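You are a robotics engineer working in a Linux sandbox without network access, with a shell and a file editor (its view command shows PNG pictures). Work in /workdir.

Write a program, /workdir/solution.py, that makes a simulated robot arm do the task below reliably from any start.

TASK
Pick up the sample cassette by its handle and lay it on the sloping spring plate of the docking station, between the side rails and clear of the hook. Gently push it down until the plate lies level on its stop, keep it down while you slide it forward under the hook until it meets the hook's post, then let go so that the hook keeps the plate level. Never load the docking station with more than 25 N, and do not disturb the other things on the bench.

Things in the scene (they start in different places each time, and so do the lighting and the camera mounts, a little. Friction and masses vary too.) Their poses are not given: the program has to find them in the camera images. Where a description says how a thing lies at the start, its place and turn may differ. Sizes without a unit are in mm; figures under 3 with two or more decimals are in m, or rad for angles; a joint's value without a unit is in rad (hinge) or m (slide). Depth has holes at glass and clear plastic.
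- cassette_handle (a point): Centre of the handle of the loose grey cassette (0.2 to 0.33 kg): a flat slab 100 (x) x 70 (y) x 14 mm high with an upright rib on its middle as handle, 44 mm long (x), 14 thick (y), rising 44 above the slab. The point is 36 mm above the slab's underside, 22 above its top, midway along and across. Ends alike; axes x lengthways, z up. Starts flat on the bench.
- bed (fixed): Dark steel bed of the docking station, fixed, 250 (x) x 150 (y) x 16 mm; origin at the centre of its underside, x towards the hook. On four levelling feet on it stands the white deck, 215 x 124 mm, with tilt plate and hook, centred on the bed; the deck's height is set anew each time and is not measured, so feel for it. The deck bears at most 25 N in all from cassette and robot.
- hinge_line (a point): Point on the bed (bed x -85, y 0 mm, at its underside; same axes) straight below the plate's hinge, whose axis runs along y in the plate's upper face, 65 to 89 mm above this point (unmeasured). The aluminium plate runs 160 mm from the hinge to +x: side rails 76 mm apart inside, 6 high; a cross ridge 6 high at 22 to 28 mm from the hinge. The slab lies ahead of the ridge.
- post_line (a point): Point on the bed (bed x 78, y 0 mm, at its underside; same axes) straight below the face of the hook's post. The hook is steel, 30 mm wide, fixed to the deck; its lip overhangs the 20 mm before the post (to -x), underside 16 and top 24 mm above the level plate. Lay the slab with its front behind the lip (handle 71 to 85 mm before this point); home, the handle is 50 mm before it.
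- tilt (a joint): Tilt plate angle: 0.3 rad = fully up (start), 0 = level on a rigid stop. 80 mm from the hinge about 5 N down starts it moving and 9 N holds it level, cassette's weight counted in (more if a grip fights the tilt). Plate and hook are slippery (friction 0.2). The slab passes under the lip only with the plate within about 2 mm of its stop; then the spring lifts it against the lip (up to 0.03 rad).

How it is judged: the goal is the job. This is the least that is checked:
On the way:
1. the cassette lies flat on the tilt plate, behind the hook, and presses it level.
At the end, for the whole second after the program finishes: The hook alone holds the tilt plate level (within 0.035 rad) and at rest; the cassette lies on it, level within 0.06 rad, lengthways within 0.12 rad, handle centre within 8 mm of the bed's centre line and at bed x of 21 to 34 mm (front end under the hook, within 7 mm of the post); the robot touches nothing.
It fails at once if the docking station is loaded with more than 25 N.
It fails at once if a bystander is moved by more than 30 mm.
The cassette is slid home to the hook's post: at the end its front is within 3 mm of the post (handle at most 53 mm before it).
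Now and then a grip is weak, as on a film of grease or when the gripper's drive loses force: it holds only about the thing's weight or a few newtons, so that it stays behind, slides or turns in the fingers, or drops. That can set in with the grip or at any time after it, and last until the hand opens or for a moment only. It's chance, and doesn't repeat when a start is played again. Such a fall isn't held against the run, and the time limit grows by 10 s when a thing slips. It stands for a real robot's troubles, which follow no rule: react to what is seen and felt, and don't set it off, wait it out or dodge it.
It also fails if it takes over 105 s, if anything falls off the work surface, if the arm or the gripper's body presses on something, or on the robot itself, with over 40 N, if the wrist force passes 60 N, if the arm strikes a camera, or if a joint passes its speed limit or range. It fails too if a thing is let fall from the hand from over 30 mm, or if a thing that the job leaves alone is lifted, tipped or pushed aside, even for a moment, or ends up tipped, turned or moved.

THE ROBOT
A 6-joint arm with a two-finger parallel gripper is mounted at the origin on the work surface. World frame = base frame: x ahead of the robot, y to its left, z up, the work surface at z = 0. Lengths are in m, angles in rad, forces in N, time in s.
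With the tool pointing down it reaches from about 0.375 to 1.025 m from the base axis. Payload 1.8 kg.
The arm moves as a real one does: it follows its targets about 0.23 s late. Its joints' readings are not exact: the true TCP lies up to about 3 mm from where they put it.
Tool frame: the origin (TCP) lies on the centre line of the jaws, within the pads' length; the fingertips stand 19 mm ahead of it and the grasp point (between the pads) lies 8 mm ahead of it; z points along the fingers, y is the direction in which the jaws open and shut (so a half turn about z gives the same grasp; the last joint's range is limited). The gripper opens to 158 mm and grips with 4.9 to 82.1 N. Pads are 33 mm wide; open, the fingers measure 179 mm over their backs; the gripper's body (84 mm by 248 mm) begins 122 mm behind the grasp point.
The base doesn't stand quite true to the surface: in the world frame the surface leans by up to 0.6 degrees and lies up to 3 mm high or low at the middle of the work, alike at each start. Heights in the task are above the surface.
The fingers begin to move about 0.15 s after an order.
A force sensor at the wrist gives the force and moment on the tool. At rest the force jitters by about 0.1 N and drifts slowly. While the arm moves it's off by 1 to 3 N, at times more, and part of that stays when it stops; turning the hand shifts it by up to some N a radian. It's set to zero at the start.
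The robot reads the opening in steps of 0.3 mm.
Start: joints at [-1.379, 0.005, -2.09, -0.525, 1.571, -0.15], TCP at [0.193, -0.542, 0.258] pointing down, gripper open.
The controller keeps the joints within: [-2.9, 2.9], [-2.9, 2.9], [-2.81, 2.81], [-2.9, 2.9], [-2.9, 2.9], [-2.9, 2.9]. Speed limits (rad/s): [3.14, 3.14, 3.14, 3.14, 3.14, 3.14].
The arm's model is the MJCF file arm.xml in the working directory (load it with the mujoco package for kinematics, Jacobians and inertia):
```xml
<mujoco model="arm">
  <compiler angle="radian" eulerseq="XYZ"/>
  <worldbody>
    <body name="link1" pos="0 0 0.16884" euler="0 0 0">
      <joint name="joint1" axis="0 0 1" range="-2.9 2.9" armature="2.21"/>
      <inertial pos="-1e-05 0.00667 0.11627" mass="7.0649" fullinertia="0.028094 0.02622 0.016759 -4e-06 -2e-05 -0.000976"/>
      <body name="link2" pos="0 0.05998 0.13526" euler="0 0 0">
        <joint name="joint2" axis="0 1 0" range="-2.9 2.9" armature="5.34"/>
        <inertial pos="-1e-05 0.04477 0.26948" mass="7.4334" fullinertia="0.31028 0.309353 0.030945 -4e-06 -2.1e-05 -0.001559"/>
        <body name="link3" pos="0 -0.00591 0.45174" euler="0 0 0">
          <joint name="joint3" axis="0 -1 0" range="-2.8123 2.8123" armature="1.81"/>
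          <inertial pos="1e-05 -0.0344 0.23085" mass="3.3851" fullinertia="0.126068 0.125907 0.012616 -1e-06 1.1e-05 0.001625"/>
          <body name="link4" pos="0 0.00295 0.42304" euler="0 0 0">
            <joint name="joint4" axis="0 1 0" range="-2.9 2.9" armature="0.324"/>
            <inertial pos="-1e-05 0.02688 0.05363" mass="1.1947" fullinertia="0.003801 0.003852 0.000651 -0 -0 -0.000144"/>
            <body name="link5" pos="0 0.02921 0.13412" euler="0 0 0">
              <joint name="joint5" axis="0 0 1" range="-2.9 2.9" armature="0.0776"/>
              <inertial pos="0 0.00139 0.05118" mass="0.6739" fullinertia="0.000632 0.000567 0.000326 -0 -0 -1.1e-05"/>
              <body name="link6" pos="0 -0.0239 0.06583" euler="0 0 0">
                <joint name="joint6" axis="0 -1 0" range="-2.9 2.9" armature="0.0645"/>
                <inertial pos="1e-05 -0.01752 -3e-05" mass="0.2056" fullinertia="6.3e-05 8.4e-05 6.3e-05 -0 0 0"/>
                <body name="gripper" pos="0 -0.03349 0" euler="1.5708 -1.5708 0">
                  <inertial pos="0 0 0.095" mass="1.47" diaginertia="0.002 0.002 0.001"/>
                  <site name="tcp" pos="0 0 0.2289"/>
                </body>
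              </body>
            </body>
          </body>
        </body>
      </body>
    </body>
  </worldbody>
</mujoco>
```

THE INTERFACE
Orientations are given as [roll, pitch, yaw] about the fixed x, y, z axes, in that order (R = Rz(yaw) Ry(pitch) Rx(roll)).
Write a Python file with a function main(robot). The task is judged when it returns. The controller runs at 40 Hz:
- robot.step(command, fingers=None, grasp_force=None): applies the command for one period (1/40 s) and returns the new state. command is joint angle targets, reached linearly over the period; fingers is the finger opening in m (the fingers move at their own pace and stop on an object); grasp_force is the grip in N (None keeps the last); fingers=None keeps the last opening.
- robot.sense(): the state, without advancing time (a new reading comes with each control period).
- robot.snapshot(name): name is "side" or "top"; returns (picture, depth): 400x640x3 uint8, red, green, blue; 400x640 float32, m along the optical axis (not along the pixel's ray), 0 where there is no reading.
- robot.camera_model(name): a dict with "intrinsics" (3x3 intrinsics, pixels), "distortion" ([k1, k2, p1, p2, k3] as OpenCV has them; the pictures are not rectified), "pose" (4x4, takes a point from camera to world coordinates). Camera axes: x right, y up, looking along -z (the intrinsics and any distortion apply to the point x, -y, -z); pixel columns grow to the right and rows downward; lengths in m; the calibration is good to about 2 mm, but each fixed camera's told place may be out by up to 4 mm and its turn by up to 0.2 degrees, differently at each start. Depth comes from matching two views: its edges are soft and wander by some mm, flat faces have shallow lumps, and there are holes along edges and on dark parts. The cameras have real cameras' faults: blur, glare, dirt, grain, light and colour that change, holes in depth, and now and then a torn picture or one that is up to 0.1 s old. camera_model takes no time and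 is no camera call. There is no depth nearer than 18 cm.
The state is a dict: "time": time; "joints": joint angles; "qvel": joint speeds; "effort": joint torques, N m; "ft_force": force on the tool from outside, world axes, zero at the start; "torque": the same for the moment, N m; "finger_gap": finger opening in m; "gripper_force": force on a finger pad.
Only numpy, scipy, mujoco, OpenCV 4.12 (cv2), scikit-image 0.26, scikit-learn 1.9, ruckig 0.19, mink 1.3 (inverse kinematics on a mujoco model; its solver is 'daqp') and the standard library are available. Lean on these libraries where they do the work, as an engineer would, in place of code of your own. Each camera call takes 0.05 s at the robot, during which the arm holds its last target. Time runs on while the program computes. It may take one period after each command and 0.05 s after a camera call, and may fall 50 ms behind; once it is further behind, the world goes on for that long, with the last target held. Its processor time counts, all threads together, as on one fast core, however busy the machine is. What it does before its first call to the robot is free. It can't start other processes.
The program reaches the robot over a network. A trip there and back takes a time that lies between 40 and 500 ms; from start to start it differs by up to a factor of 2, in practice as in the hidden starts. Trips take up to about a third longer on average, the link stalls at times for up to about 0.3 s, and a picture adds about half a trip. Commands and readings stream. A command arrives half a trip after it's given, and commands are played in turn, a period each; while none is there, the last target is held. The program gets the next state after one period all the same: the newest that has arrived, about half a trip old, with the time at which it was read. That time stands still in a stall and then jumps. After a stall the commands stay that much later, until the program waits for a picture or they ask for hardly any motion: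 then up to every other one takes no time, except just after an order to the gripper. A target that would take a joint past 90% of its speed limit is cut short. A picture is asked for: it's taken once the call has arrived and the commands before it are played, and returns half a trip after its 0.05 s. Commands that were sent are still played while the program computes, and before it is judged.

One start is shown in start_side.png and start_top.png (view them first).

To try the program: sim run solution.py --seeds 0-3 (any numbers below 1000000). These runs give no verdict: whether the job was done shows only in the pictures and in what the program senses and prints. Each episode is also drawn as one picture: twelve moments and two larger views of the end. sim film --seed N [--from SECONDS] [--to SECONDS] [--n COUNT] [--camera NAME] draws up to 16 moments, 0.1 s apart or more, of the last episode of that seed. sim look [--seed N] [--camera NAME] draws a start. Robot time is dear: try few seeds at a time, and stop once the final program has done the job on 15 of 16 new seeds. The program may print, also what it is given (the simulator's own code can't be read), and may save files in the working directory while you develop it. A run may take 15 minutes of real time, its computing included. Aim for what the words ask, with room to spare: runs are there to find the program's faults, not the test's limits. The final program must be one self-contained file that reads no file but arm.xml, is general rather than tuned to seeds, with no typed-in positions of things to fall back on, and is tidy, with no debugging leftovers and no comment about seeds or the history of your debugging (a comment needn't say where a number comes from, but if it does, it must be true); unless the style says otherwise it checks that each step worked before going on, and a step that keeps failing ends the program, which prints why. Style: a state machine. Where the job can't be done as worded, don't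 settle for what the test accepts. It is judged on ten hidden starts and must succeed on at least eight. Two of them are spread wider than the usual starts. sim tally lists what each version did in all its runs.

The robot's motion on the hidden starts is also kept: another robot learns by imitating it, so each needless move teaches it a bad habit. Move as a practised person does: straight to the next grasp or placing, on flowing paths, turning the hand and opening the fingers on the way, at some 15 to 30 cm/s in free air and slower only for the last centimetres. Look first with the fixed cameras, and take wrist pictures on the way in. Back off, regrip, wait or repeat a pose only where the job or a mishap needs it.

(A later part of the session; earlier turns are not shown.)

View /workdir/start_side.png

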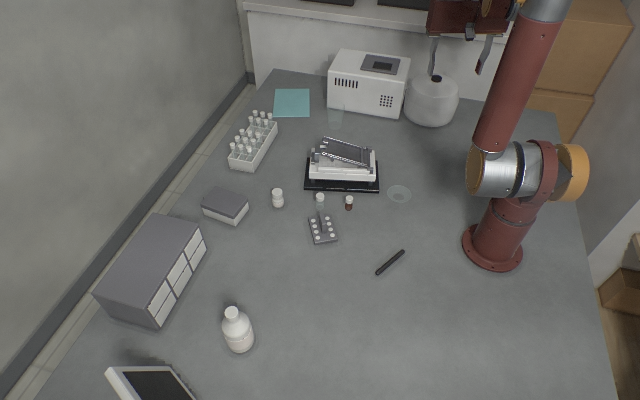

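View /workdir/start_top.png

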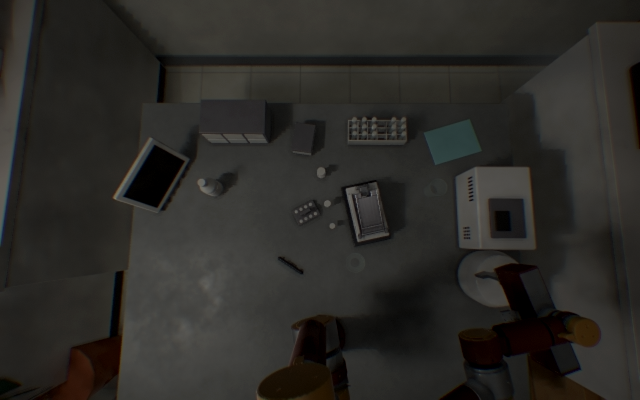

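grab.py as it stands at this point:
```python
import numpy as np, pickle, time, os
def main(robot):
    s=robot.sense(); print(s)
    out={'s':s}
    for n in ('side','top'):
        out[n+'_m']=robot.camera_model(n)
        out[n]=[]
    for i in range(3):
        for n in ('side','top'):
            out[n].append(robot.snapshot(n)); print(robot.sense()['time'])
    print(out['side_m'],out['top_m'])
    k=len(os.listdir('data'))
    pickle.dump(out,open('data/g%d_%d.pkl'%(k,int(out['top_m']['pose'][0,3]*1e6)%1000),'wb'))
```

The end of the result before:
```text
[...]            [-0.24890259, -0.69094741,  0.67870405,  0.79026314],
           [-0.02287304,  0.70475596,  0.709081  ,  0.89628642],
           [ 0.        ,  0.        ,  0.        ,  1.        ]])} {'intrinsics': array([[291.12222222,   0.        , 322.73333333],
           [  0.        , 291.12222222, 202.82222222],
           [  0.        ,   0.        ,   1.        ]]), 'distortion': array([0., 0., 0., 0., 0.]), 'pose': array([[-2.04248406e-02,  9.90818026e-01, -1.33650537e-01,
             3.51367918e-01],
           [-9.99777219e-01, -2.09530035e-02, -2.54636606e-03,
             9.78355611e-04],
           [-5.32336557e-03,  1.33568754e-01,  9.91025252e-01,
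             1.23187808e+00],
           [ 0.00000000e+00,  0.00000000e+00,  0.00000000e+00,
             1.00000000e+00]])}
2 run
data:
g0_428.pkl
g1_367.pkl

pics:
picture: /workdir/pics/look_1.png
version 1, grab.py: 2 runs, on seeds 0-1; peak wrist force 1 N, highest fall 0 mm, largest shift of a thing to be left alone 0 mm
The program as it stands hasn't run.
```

```bash
cd /workdir; cat > v.py <<'E'
import pickle,glob,numpy as np,cv2,sys
def cloud(m,d):
    K=m['intrinsics'];P=m['pose']
    u,v=np.meshgrid(np.arange(640),np.arange(400))
    n=cv2.undistortPoints(np.stack([u,v],-1).reshape(-1,1,2).astype(np.float64),K,m['distortion']).reshape(400,640,2)
    pc=np.stack([n[...,0]*d,-n[...,1]*d,-d],-1)
    return pc@P[:3,:3].T+P[:3,3]
if __name__=='__main__':
  for f in sys.argv[1:]:
    o=pickle.load(open(f,'rb'))
    rows=[]
    for n,(x0,y0,w,h) in (('side',(240,110,200,150)),('top',(250,140,200,150))):
        im,d=o[n][0]; W=cloud(o[n+'_m'],d)
        z=np.clip((W[...,2]+0.01)/0.14,0,1); c=cv2.applyColorMap((z*255).astype(np.uint8),cv2.COLORMAP_TURBO); c[d==0]=0
        a=im[...,::-1][y0:y0+h,x0:x0+w]; a=(a*(255./np.percentile(a,99.5))).clip(0,255).astype(np.uint8)
        rows.append(np.hstack([cv2.resize(a,None,fx=4,fy=4,interpolation=cv2.INTER_CUBIC),cv2.resize(c[y0:y0+h,x0:x0+w],None,fx=4,fy=4,interpolation=cv2.INTER_NEAREST)]))
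    cv2.imwrite(f.replace('.pkl','.png'),np.vstack(rows))
E
python v.py data/*.pkl
```

View /workdir/data/g0_428.png

View /workdir/data/g1_367.png

View /workdir/pics/look_1.png

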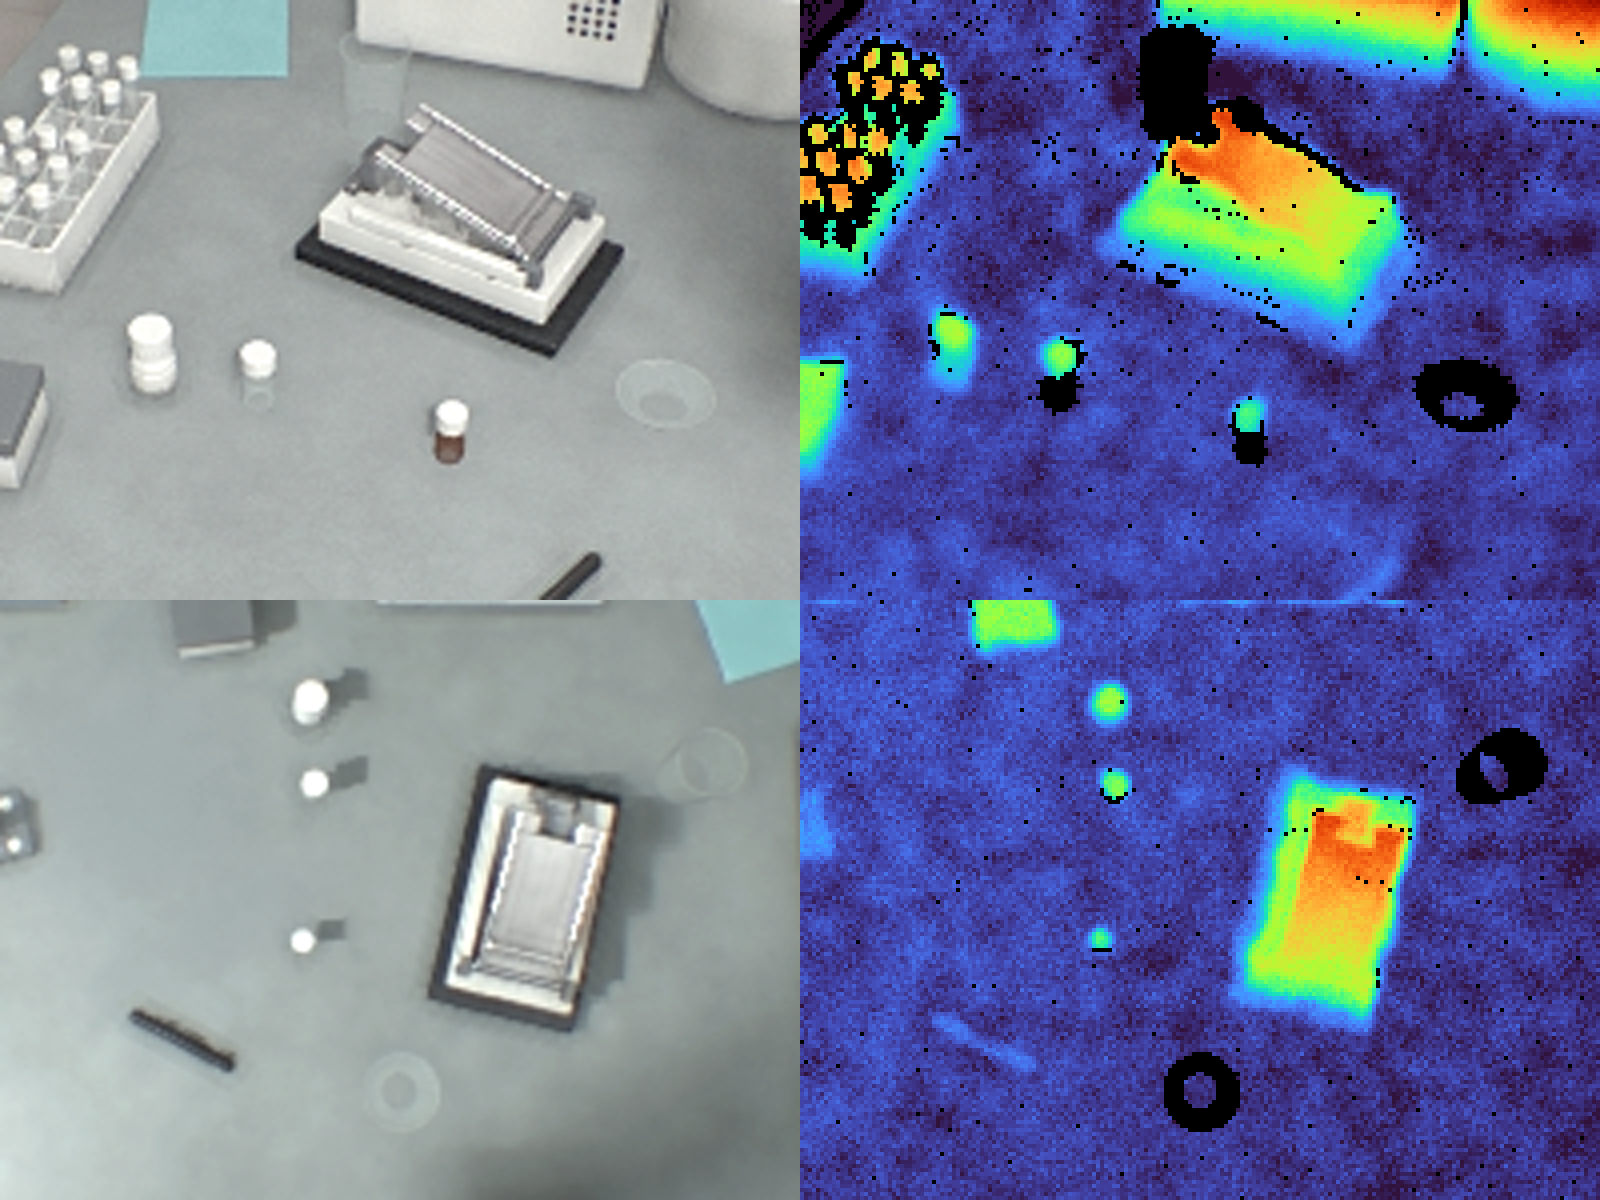

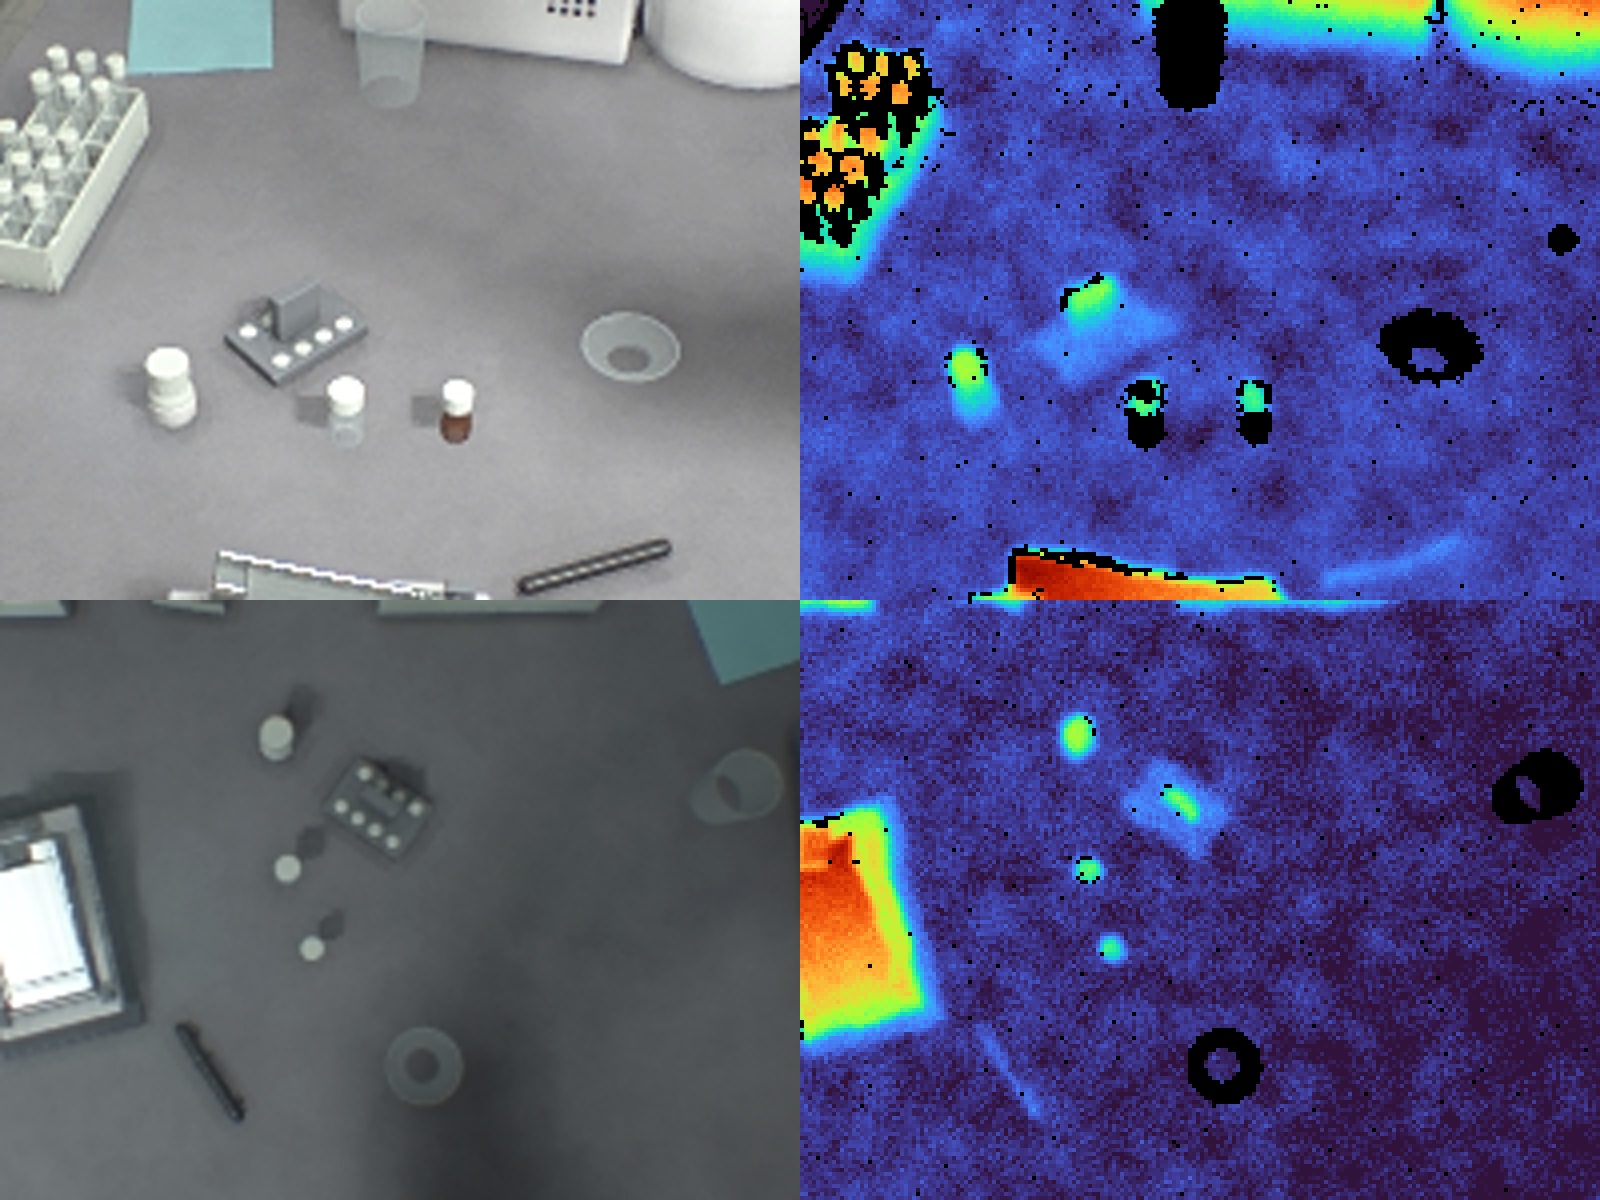

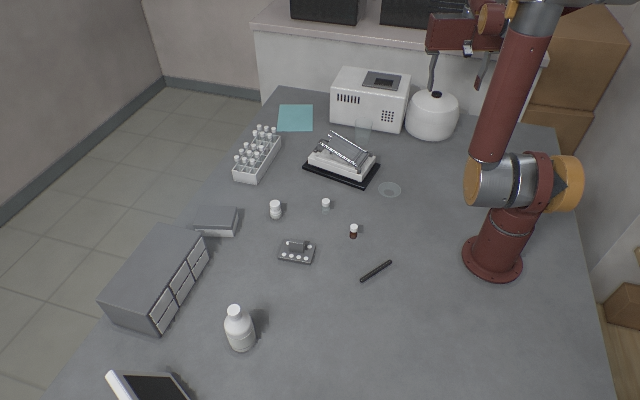

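```bash
cd /workdir; sed -i 's/range(3)/range(2)/; /print(/s/; print(.*//; /^    print/d' grab.py; sed -i "s/'data\/g%d_%d.pkl'.*'wb'/'data\/g_%06d.pkl'%(int(out['top_m']['pose'][0,3]*1e6)),'wb'/" grab.py; cat grab.py; sim run grab.py --seeds 2-7; ls -t data
```

```text
import numpy as np, pickle, time, os
def main(robot):
    s=robot.sense()
    out={'s':s}
    for n in ('side','top'):
        out[n+'_m']=robot.camera_model(n)
        out[n]=[]
    for i in range(2):
        for n in ('side','top'):
            out[n].append(robot.snapshot(n))
    k=len(os.listdir('data'))
    pickle.dump(out,open('data/g_%06d.pkl'%(int(out['top_m']['pose'][0,3]*1e6)),'wb'))
seed 2: ran (2.63 s)
  peaks (forces smoothed over 0.04 s; joint_speed as a share of its limit): {'wrist_N': 0.75, 'joint_speed': 0.0}
seed 3: ran (2.98 s)
  peaks (forces smoothed over 0.04 s; joint_speed as a share of its limit): {'wrist_N': 0.75, 'joint_speed': 0.0}
seed 4: ran (2.83 s)
  peaks (forces smoothed over 0.04 s; joint_speed as a share of its limit): {'wrist_N': 0.75, 'joint_speed': 0.0}
seed 5: ran (3.24 s)
  peaks (forces smoothed over 0.04 s; joint_speed as a share of its limit): {'wrist_N': 0.75, 'joint_speed': 0.0}
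seed 6: ran (3.11 s)
  peaks (forces smoothed over 0.04 s; joint_speed as a share of its limit): {'wrist_N': 0.75, 'joint_speed': 0.0}
seed 7: ran (2.62 s)
  peaks (forces smoothed over 0.04 s; joint_speed as a share of its limit): {'wrist_N': 0.75, 'joint_speed': 0.0}
6 run
g_351072.pkl
g_389911.pkl
g_362158.pkl
g_353494.pkl
g_375172.pkl
g_360853.pkl
g1_367.png
g0_428.png
g1_367.pkl
g0_428.pkl
```

```bash
cd /workdir; cd data; i=7; for f in $(ls -t g_*.pkl); do mv $f s$i.pkl; i=$((i-1)); done; mv g0_428.pkl s0.pkl; mv g1_367.pkl s1.pkl; cd ..
cat > v2.py <<'E'
import pickle,glob,numpy as np,cv2,sys
from v import cloud
ims=[]
for k in range(8):
    o=pickle.load(open(f'data/s{k}.pkl','rb'))
    for n in ('side','top'):
      for im,d in o[n][:2]:
        W=cloud(o[n+'_m'],d).reshape(-1,3)
        s=(abs(W[:,2])<.015)&(W[:,0]>.2)&(W[:,0]<.9)&(abs(W[:,1])<.5)&(d.ravel()>0)
        P=W[s]; A=np.c_[P[:,0]-.55,P[:,1],np.ones(len(P))]; w=np.ones(len(P),bool)
        for i in range(5):
            c=np.linalg.lstsq(A[w],P[w,2],rcond=None)[0]; r=P[:,2]-A@c; w=abs(r)<2.5*r[w].std()
        print(k,n,np.round([np.degrees(c[0]),np.degrees(c[1]),c[2]*1e3,r[w].std()*1e3],2),end=' | ')
    print()
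    a=o['top'][0][0][90:310,190:460,::-1]; a=(a*(255./np.percentile(a,99.5))).clip(0,255).astype(np.uint8)
    ims.append(cv2.resize(a,None,fx=1.8,fy=1.8,interpolation=cv2.INTER_CUBIC))
cv2.imwrite('a.png',np.vstack([np.hstack(ims[:4]),np.hstack(ims[4:])]))
E
python v2.py
```

View /workdir/a.png

```text
0 side [ 0.18  0.31 -0.66  2.51] | 0 side [ 0.24  0.35 -0.89  2.5 ] | 0 top [ 0.37  0.28 -0.06  2.84] | 0 top [ 0.37  0.3  -0.26  2.83] | 
1 side [0.21 0.15 0.49 2.56] | 1 side [0.22 0.16 0.48 2.61] | 1 top [ 0.27  0.4  -3.95  2.93] | 1 top [ 0.25  0.41 -3.97  2.87] | 
2 side [ 0.5   0.27 -2.52  2.56] | 2 side [ 0.49  0.27 -2.45  2.65] | 2 top [0.51 0.22 2.58 2.92] | 2 top [0.53 0.21 2.62 2.87] | 
3 side [0.35 0.02 4.18 2.56] | 3 side [0.37 0.04 4.17 2.48] | 3 top [ 0.35  0.13 -1.2   2.92] | 3 top [ 0.31  0.11 -1.29  2.89] | 
4 side [ 0.25  0.33 -3.94  2.55] | 4 side [ 0.28  0.31 -3.83  2.58] | 4 top [  0.18   0.2  -11.33   2.18] | 4 top [  0.2    0.18 -11.19   2.27] | 
5 side [ 0.42  0.37 -2.22  2.69] | 5 side [ 0.41  0.34 -2.31  2.7 ] | 5 top [ 0.34  0.33 -4.75  2.82] | 5 top [ 0.35  0.3  -4.65  2.86] | 
6 side [ 0.56  0.2  -2.68  2.49] | 6 side [ 0.53  0.19 -2.72  2.52] | 6 top [0.39 0.19 2.62 2.85] | 6 top [0.43 0.18 2.65 2.88] | 
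7 side [ 0.38  0.3  -0.68  2.5 ] | 7 side [ 0.34  0.31 -0.91  2.57] | 7 top [ 0.47  0.19 -2.12  2.85] | 7 top [ 0.52  0.18 -2.13  2.86] |
```

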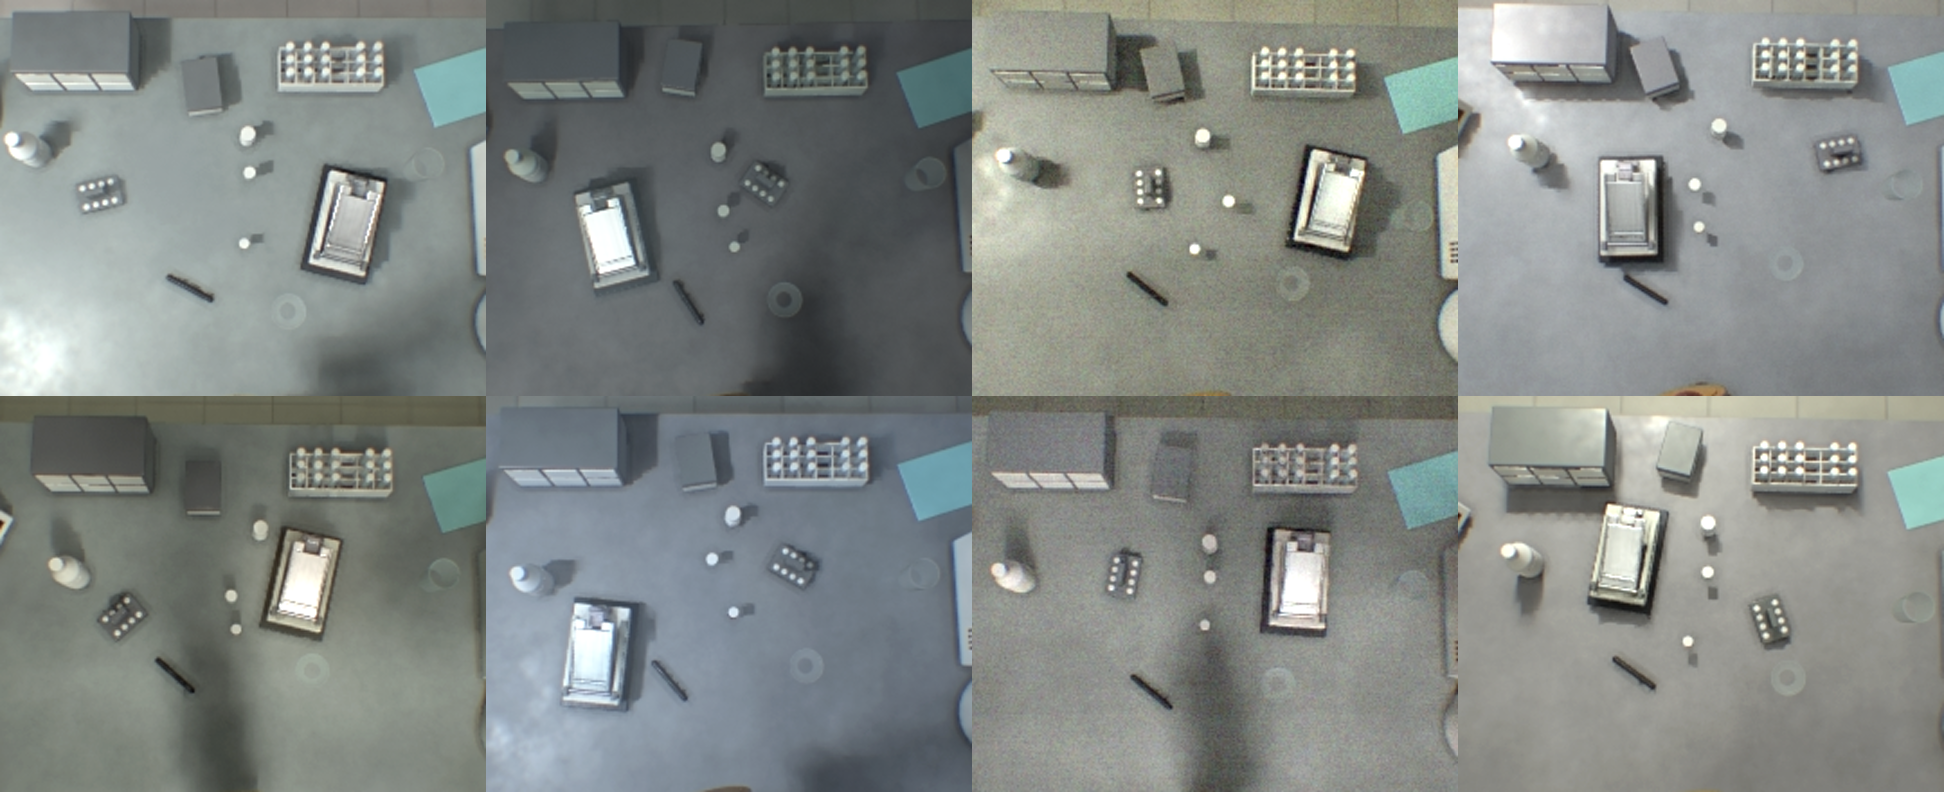

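```bash
cd /workdir; cat > p1.py <<'E'
import pickle,numpy as np,cv2,time
from v import cloud
G=.005;X0,Y0=.15,-.65;NX,NY=180,260
def heights(m,d):
    W=cloud(m,d)[d>0]; c0=m['pose'][:3,3]
    s=(abs(W[:,2])<.025)&(W[:,0]>.2)&(W[:,0]<.9)&(abs(W[:,1])<.5)
    P=W[s][::3]; A=np.c_[P[:,0]-.55,P[:,1],np.ones(len(P))]; w=np.ones(len(P),bool)
    for i in range(6):
        c=np.linalg.lstsq(A[w],P[w,2],rcond=None)[0]; r=P[:,2]-A@c; w=abs(r)<2.5*r[w].std()
    k=c0[2]/(c0[2]-c[2]); W=c0+(W-c0)*k
    W[:,2]-=c[0]*(W[:,0]-.55)+c[1]*W[:,1]
    return W,c
def hmap(Ws):
    W=np.vstack(Ws); i=np.round((W[:,0]-X0)/G).astype(int); j=np.round((W[:,1]-Y0)/G).astype(int)
    ok=(i>=0)&(i<NX)&(j>=0)&(j<NY)&(W[:,2]<.2)&(W[:,2]>-.02)
    H=np.full((NX,NY),-1.,np.float32); np.maximum.at(H,(i[ok],j[ok]),W[ok,2]); return H
def dockh(x,y):
    h=np.zeros_like(x); h[(abs(x)<.125)&(abs(y)<.075)]=.016; h[(abs(x)<.1075)&(abs(y)<.062)]=.066
    p=(x>-.085)&(x<.068)&(abs(y)<.042); h[p]=.077+(x[p]+.085)*np.tan(.3); return h,(abs(x)<.135)&(abs(y)<.085)
def cash(x,y):
    h=np.zeros_like(x); h[(abs(x)<.05)&(abs(y)<.035)]=.015; h[(abs(x)<.022)&(abs(y)<.008)]=.05; return h,(abs(x)<.065)&(abs(y)<.05)
def match(H,f,r,yaws,cap):
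    known=(H>-1).astype(np.float32); Hc=np.clip(H,0,cap)*known
    a=np.arange(-r,r+1)*G; u,v=np.meshgrid(a,a,indexing='ij'); best=[]
    F=lambda A,k: cv2.filter2D(A,-1,k.astype(np.float32),borderType=cv2.BORDER_CONSTANT)
    for t in yaws:
        h,m=f(u*np.cos(t)+v*np.sin(t),-u*np.sin(t)+v*np.cos(t)); m=m*1.
        n=F(known,m); e=(F(Hc*Hc,m)-2*F(Hc,m*h)+F(known,m*h*h))/np.maximum(n,1); e[n<.6*m.sum()]=1
        i,j=np.unravel_index(e.argmin(),e.shape); best.append((np.sqrt(e[i,j]),X0+i*G,Y0+j*G,t))
    return min(best)
def proj(m,P):
    T=m['pose']; pc=(P-T[:3,3])@T[:3,:3]*[1,-1,-1]
    return cv2.projectPoints(pc.reshape(-1,3),np.zeros(3),np.zeros(3),m['intrinsics'],m['distortion'])[0].reshape(P.shape[:-1]+(2,))
if __name__=='__main__':
  rows={'side':[],'top':[]};cr=[]
  for k in range(8):
    o=pickle.load(open(f'data/s{k}.pkl','rb')); t=time.time()
    H=hmap([heights(o[n+'_m'],o[n][0][1])[0] for n in('side','top')])
    D=match(H,dockh,33,np.radians(np.arange(-180,180,6)),.15); C=match(H,cash,17,np.radians(np.arange(0,180,10)),.06)
    print(k,np.round(D,4),np.round(C,4),time.time()-t)
    for n in rows:
        im=np.mean([a[0] for a in o[n]],0).astype(np.float32)[...,::-1]
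        c=proj(o[n+'_m'],np.array([[D[1],D[2],.06]]))[0]; s=6 if n=='top' else 5
        a=cv2.warpAffine(im,np.array([[s,0,240-s*c[0]],[0,s,240-s*c[1]]]),(480,480),flags=cv2.INTER_CUBIC); rows[n].append((a*255/np.percentile(a,99.7)).clip(0,255))
        c=proj(o[n+'_m'],np.array([[C[1],C[2],.02]]))[0]; s=9
        a=cv2.warpAffine(im,np.array([[s,0,200-s*c[0]],[0,s,200-s*c[1]]]),(400,400),flags=cv2.INTER_CUBIC); cr.append((a*255/np.percentile(a,99.9)).clip(0,255))
  for n in rows: cv2.imwrite(n+'.png',np.vstack([np.hstack(rows[n][:4]),np.hstack(rows[n][4:])]))
  cv2.imwrite('c.png',np.vstack([np.hstack(cr[i:i+4]) for i in range(0,16,4)]))
E
python p1.py
```

View /workdir/side.png

View /workdir/top.png

View /workdir/c.png

```text
0 [ 0.0153  0.47   -0.245  -0.2094] [0.0083 0.54   0.32   1.7453] 0.8360357284545898
1 [0.0162 0.45   0.26   0.2094] [ 0.0089  0.585  -0.485   0.    ] 0.8287076950073242
2 [ 0.016   0.53   -0.28   -0.2094] [0.0087 0.555  0.145  0.1745] 0.8275699615478516
3 [0.0173 0.485  0.18   0.    ] [ 0.0076  0.63   -0.31    1.7453] 0.823993444442749
4 [ 0.0151  0.565  -0.13   -0.2094] [0.0076 0.48   0.29   2.2689] 0.8209326267242432
5 [ 0.0139  0.39    0.285  -0.1047] [ 0.008   0.59   -0.16    1.2217] 0.8311774730682373
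6 [ 0.0209  0.565  -0.2    -0.1047] [ 0.0085  0.565  -0.485   0.    ] 0.8437917232513428
7 [ 0.016   0.615   0.19   -0.1047] [ 0.0089  0.51   -0.45    0.    ] 0.8245506286621094
[ WARN:0@6.903] global loadsave.cpp:1063 imwrite_ Unsupported depth image for selected encoder is fallbacked to CV_8U.
```

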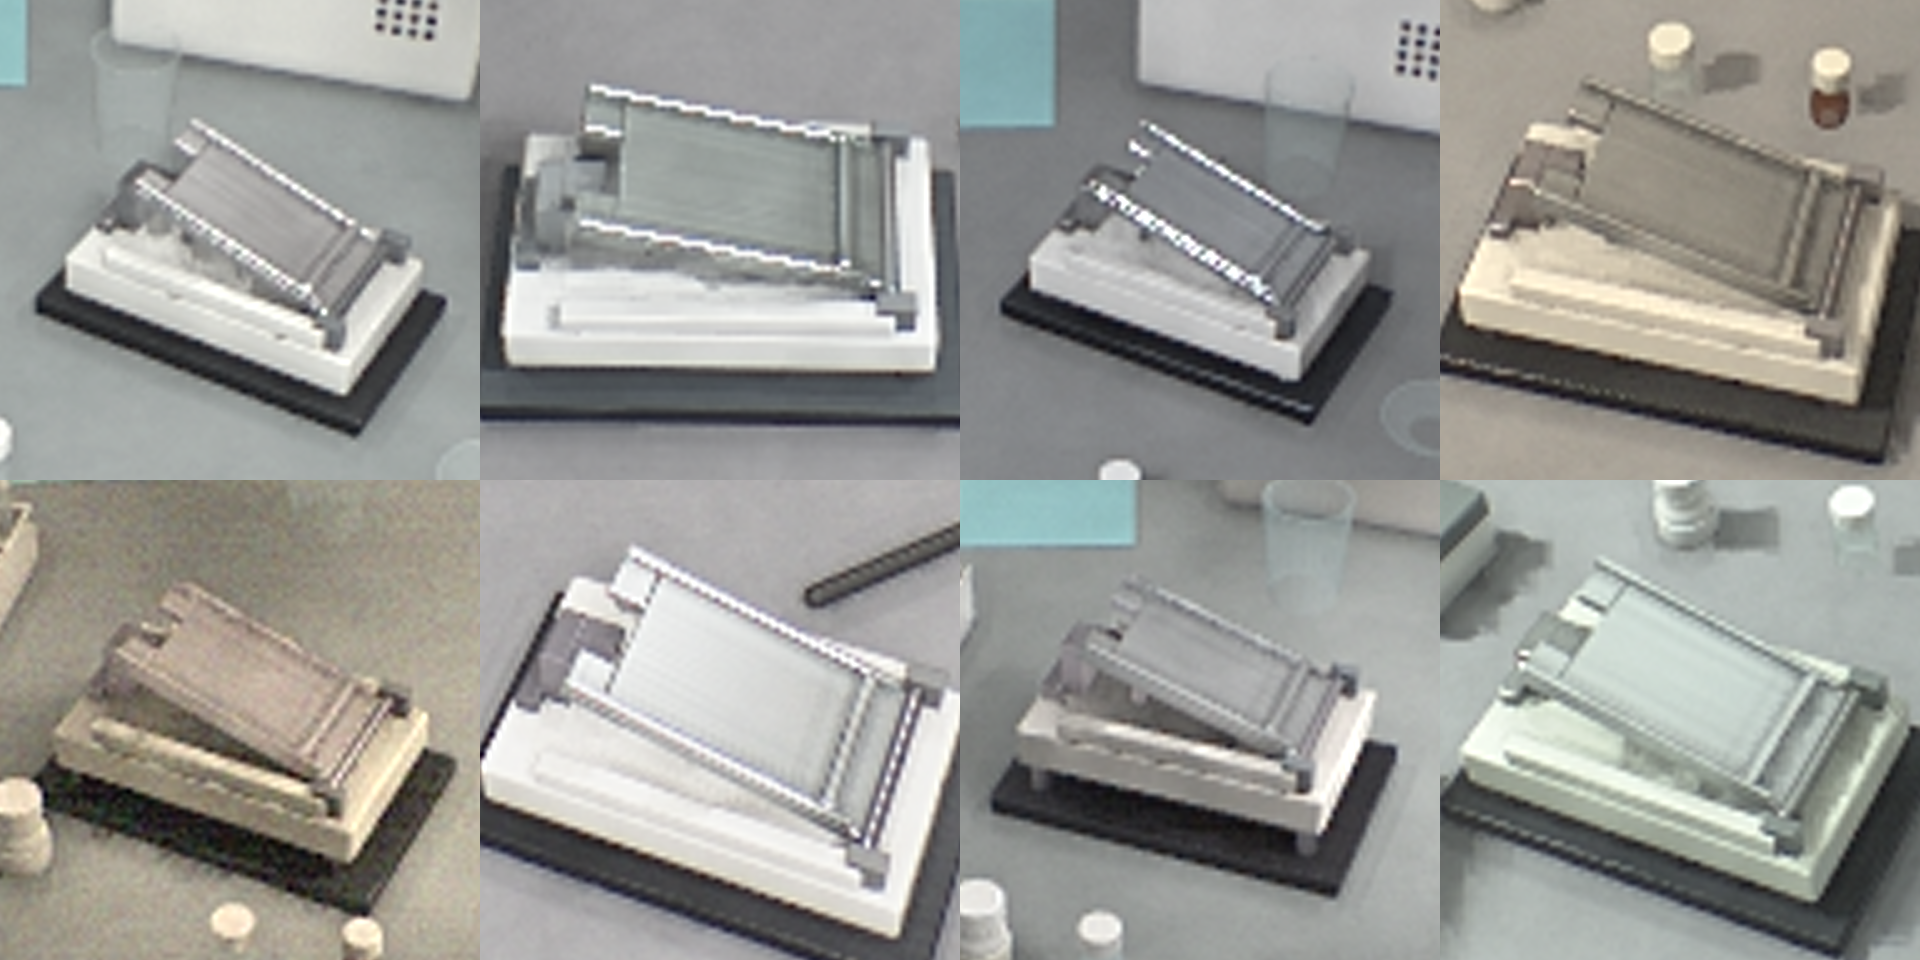

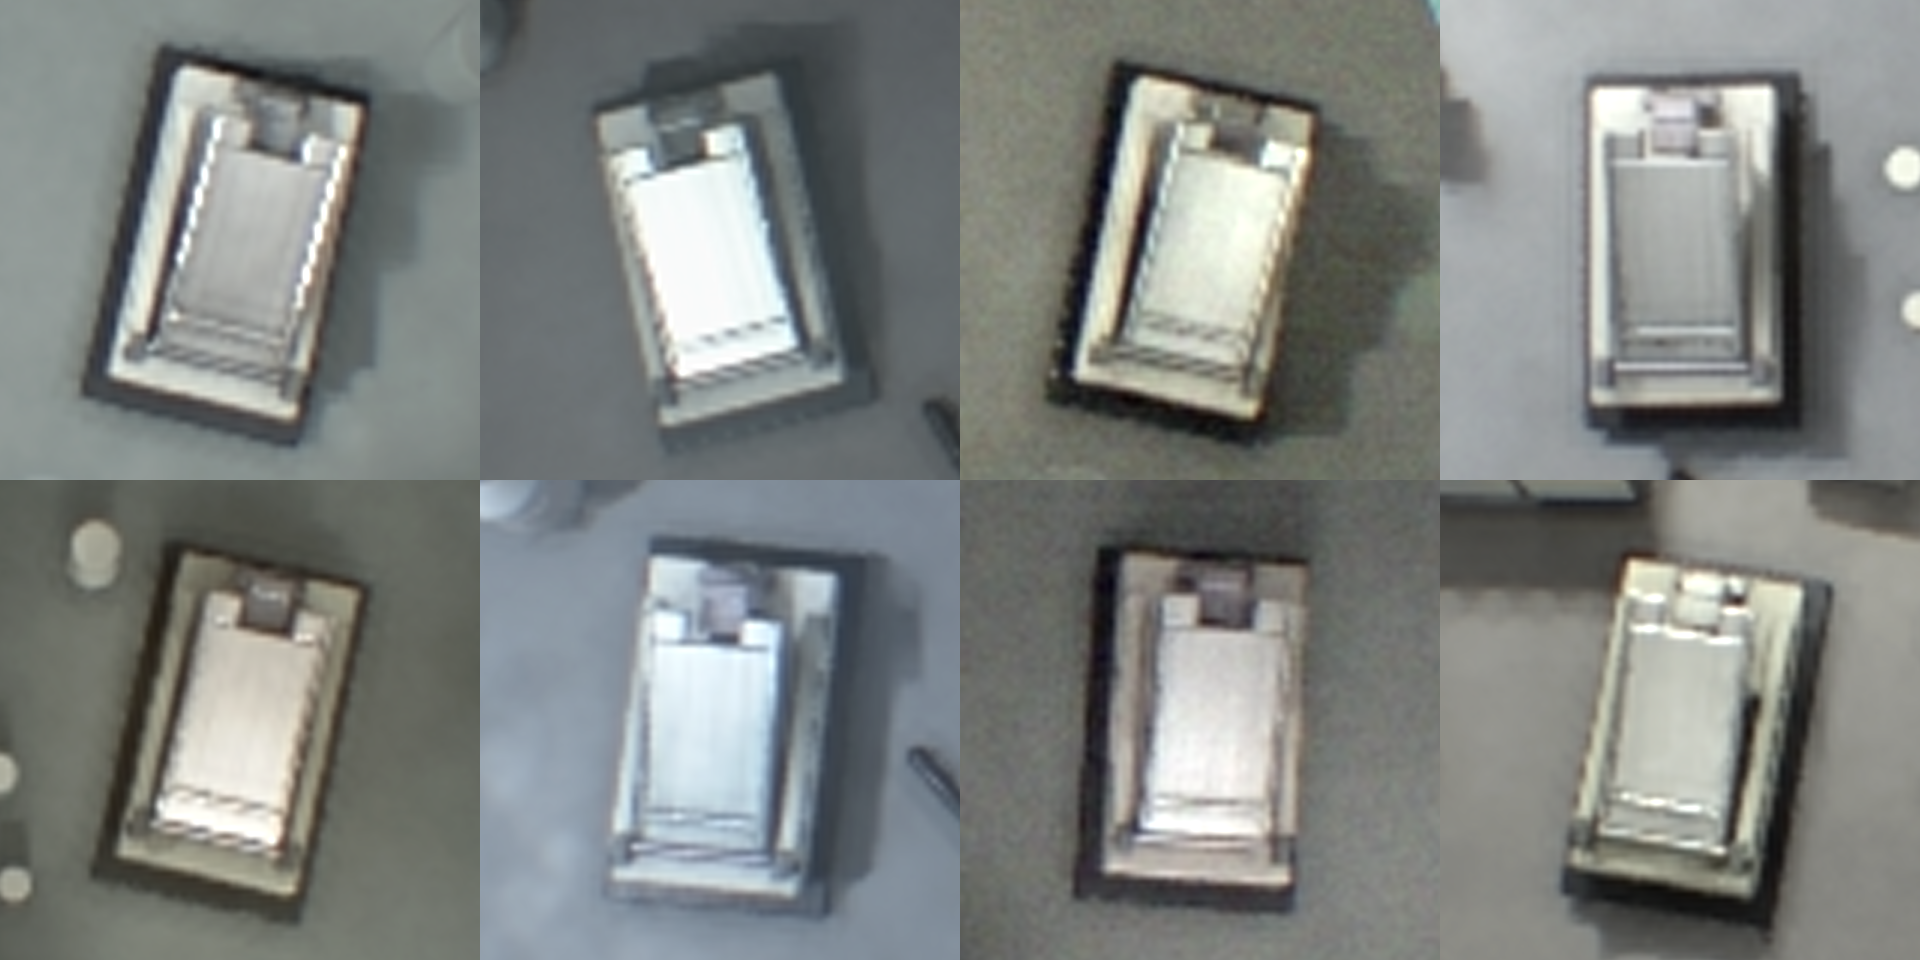

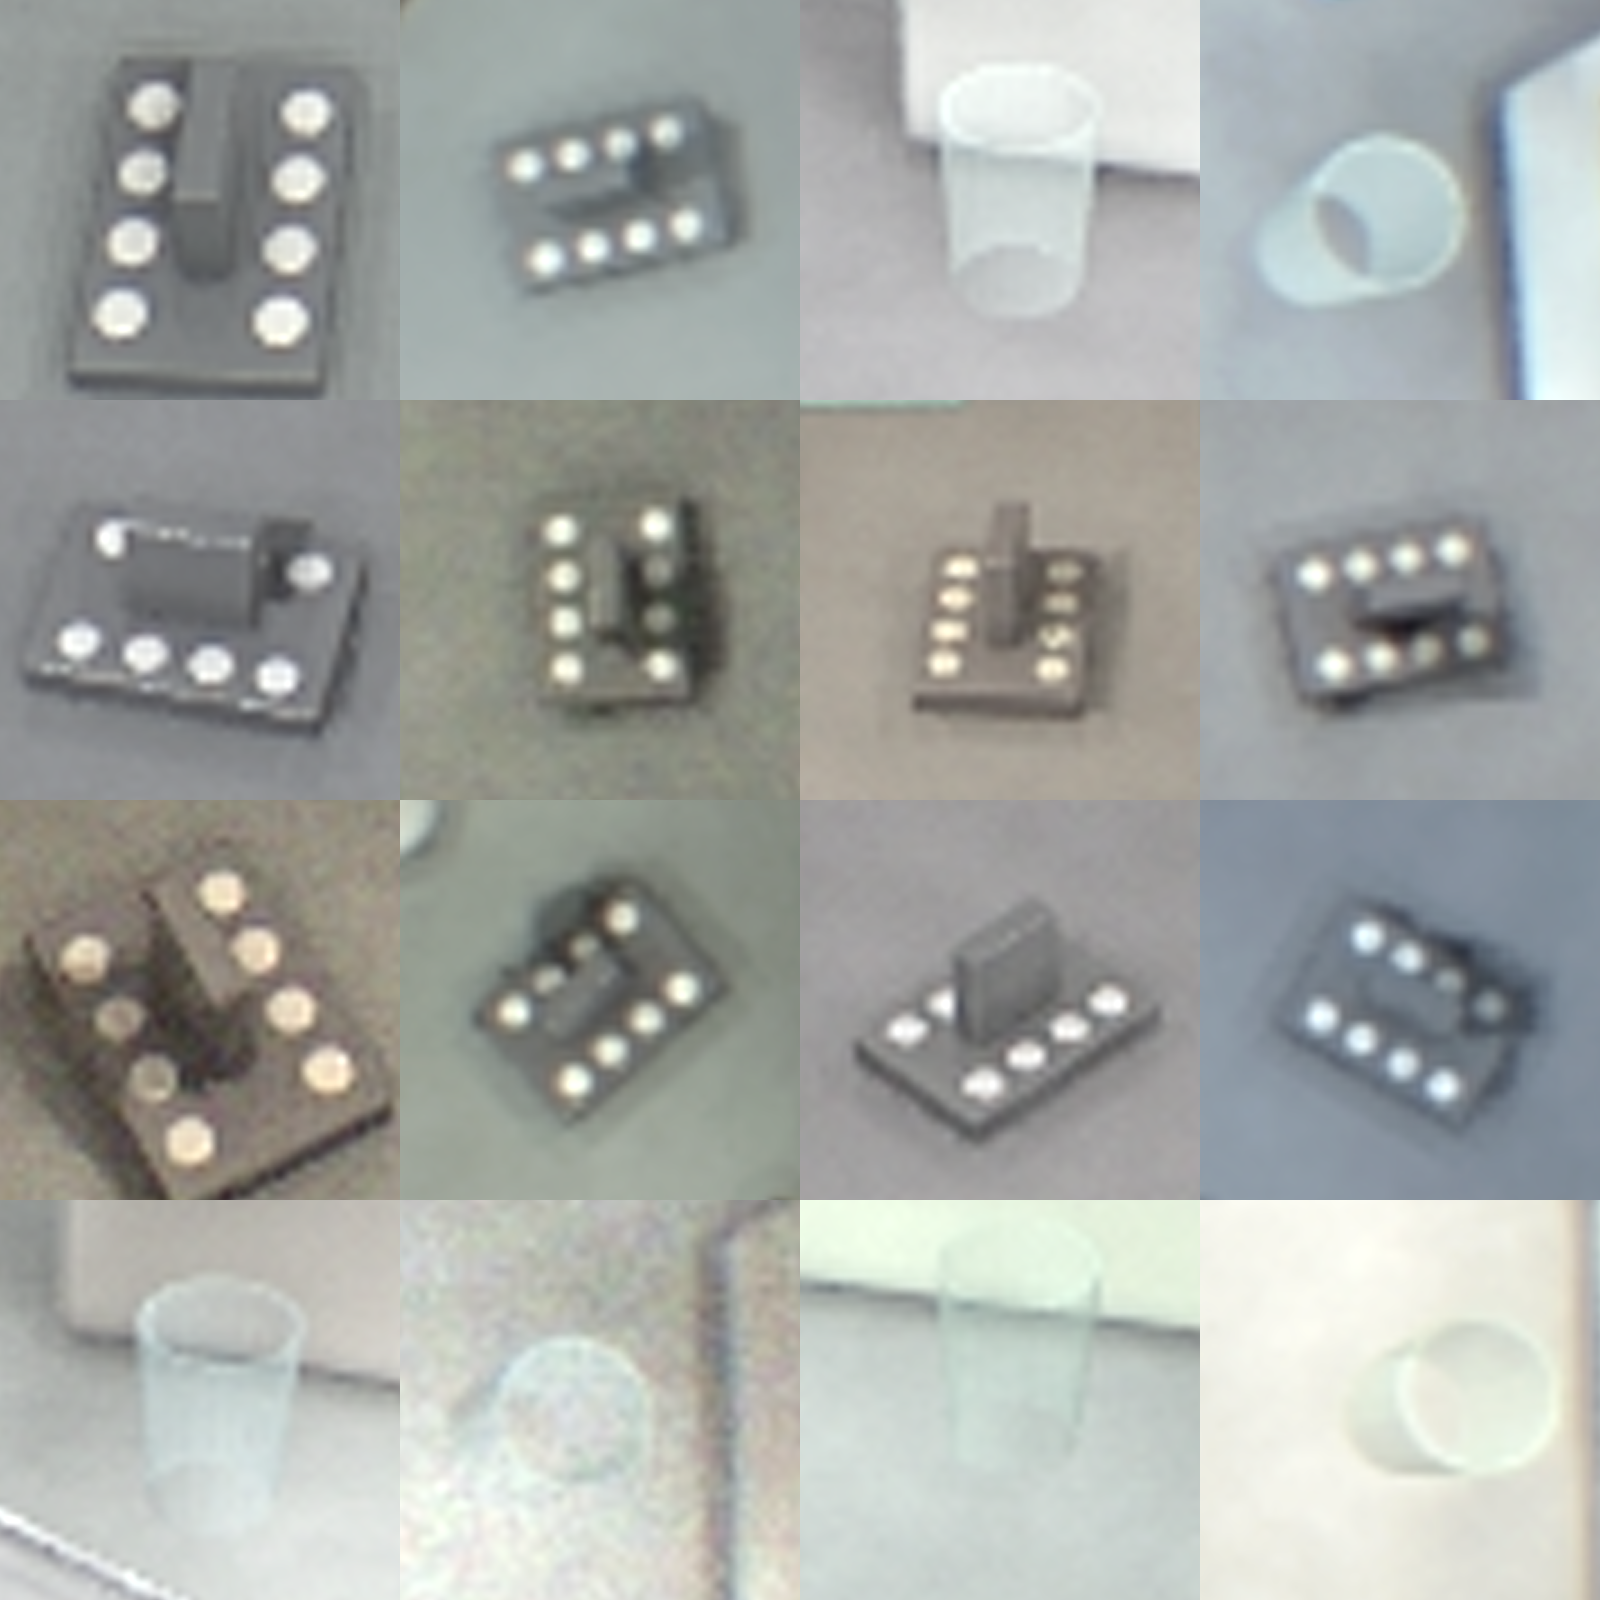

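```bash
cd /workdir; cat > p2.py <<'E'
import pickle,numpy as np,cv2,time
from p1 import *
from scipy.optimize import least_squares
from scipy import ndimage as ni
from scipy.spatial.transform import Rotation as Rot
def level(m,c):
    n=np.array([-c[0],-c[1],1]); n/=np.linalg.norm(n); R=Rot.from_rotvec(np.cross(n,[0,0,1])).as_matrix()
    m=dict(m); T=m['pose'].copy(); T[:3,:3]=R@T[:3,:3]; m['pose']=T; return m
def tf(p,P):
    c,s=np.cos(p[2]),np.sin(p[2]); return P@np.array([[c,s,0],[-s,c,0],[0,0,1]])+[p[0],p[1],0]
def ortho(m,im,p,z,rx,ry,g=.0005):
    x,y=np.meshgrid(np.arange(-rx,rx,g),np.arange(-ry,ry,g)); uv=proj(m,tf(p,np.stack([x,y,0*x+z],-1))).astype(np.float32)
    return cv2.remap(im,uv[...,0],uv[...,1],cv2.INTER_CUBIC)
truth={0:(.54,.32,1.745),2:(.555,.145,.05),3:(.63,-.31,1.745),4:(.48,.29,2.27),5:(.59,-.16,1.1)}
for k,p in truth.items():
    o=pickle.load(open(f'data/s{k}.pkl','rb'))
    for n in ('top','side'):
        m=level(o[n+'_m'],heights(o[n+'_m'],o[n][0][1])[1]); im=np.mean([a[0][...,1] for a in o[n]],0).astype(np.float32)
        a=ortho(m,im,p,.014,.06,.05); B=ni.gaussian_filter(a,6)-ni.gaussian_filter(a,14)
        pk=np.argwhere((B==ni.maximum_filter(B,21))&(B>.3*B.max()))
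        P=pk[:,::-1]*.5-[60,50]
        if len(P)==8:
            P=P-P.mean(0); s=P[P[:,1]>0].mean(0)-P[P[:,1]<0].mean(0); t=np.arctan2(-s[0],s[1]); P=P@np.array([[np.cos(t),-np.sin(t)],[np.sin(t),np.cos(t)]])
            print(k,n,np.sort(abs(P[:,0])).round(1),abs(P[:,1]).mean().round(2))
o=pickle.load(open('data/s3.pkl','rb'))
H=hmap([heights(o[n+'_m'],o[n][0][1])[0] for n in('side','top')])
c=cv2.applyColorMap((np.clip(H/.2,0,1)*255).astype(np.uint8),cv2.COLORMAP_TURBO); c[H==-1]=0
cv2.imwrite('a.png',cv2.resize(c[::-1,::-1],None,fx=5,fy=5,interpolation=cv2.INTER_NEAREST))
W=np.vstack([heights(o[n+'_m'],o[n][0][1])[0] for n in('side','top')])
for nm,x,y,r in [('bottle',.63,.46,.06),('centri',.25,-.6,.1),('box',.5,-.7,.1),('drawers',.85,.35,.08),('rack',.85,-.2,.08)]:
    s=(np.hypot(W[:,0]-x,W[:,1]-y)<r)&(W[:,2]<.23); print(nm,np.percentile(W[s,2],[50,90,99.5]))
import mujoco
M=mujoco.MjModel.from_xml_path('arm.xml');D=mujoco.MjData(M);D.qpos[:]=o['s']['joints'];mujoco.mj_forward(M,D);print(D.site_xpos,D.site_xmat.reshape(3,3))
E
python p2.py
```

View /workdir/a.png

```text
0 top [10.9 11.2 11.3 11.3 32.7 32.8 32.8 33. ] 22.23
0 side [10.6 10.8 10.9 11.3 32.9 33.2 33.4 33.9] 22.49
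2 top [10.6 10.8 10.9 11.2 32.8 32.9 33.1 33.2] 22.32
3 top [10.5 10.9 11.  11.1 33.  33.1 33.4 33.5] 22.14
4 top [10.8 10.8 10.9 11.1 32.8 32.8 33.2 33.4] 22.45
5 top [10.8 10.9 11.1 11.3 32.8 33.2 33.3 33.4] 22.55
bottle [0.00182515 0.10852249 0.15210861]
centri [0.09534484 0.14380972 0.17317076]
box [0.17550415 0.18155961 0.18573821]
drawers [0.11854683 0.12242528 0.12618283]
rack [0.0362464  0.08643779 0.09533868]
[[ 0.19161613 -0.53525926  0.250889  ]] [[ 0.33527143 -0.9421173  -0.00283741]
 [-0.94199185 -0.33527372  0.01558489]
 [-0.0156341  -0.00255235 -0.99987452]]
```

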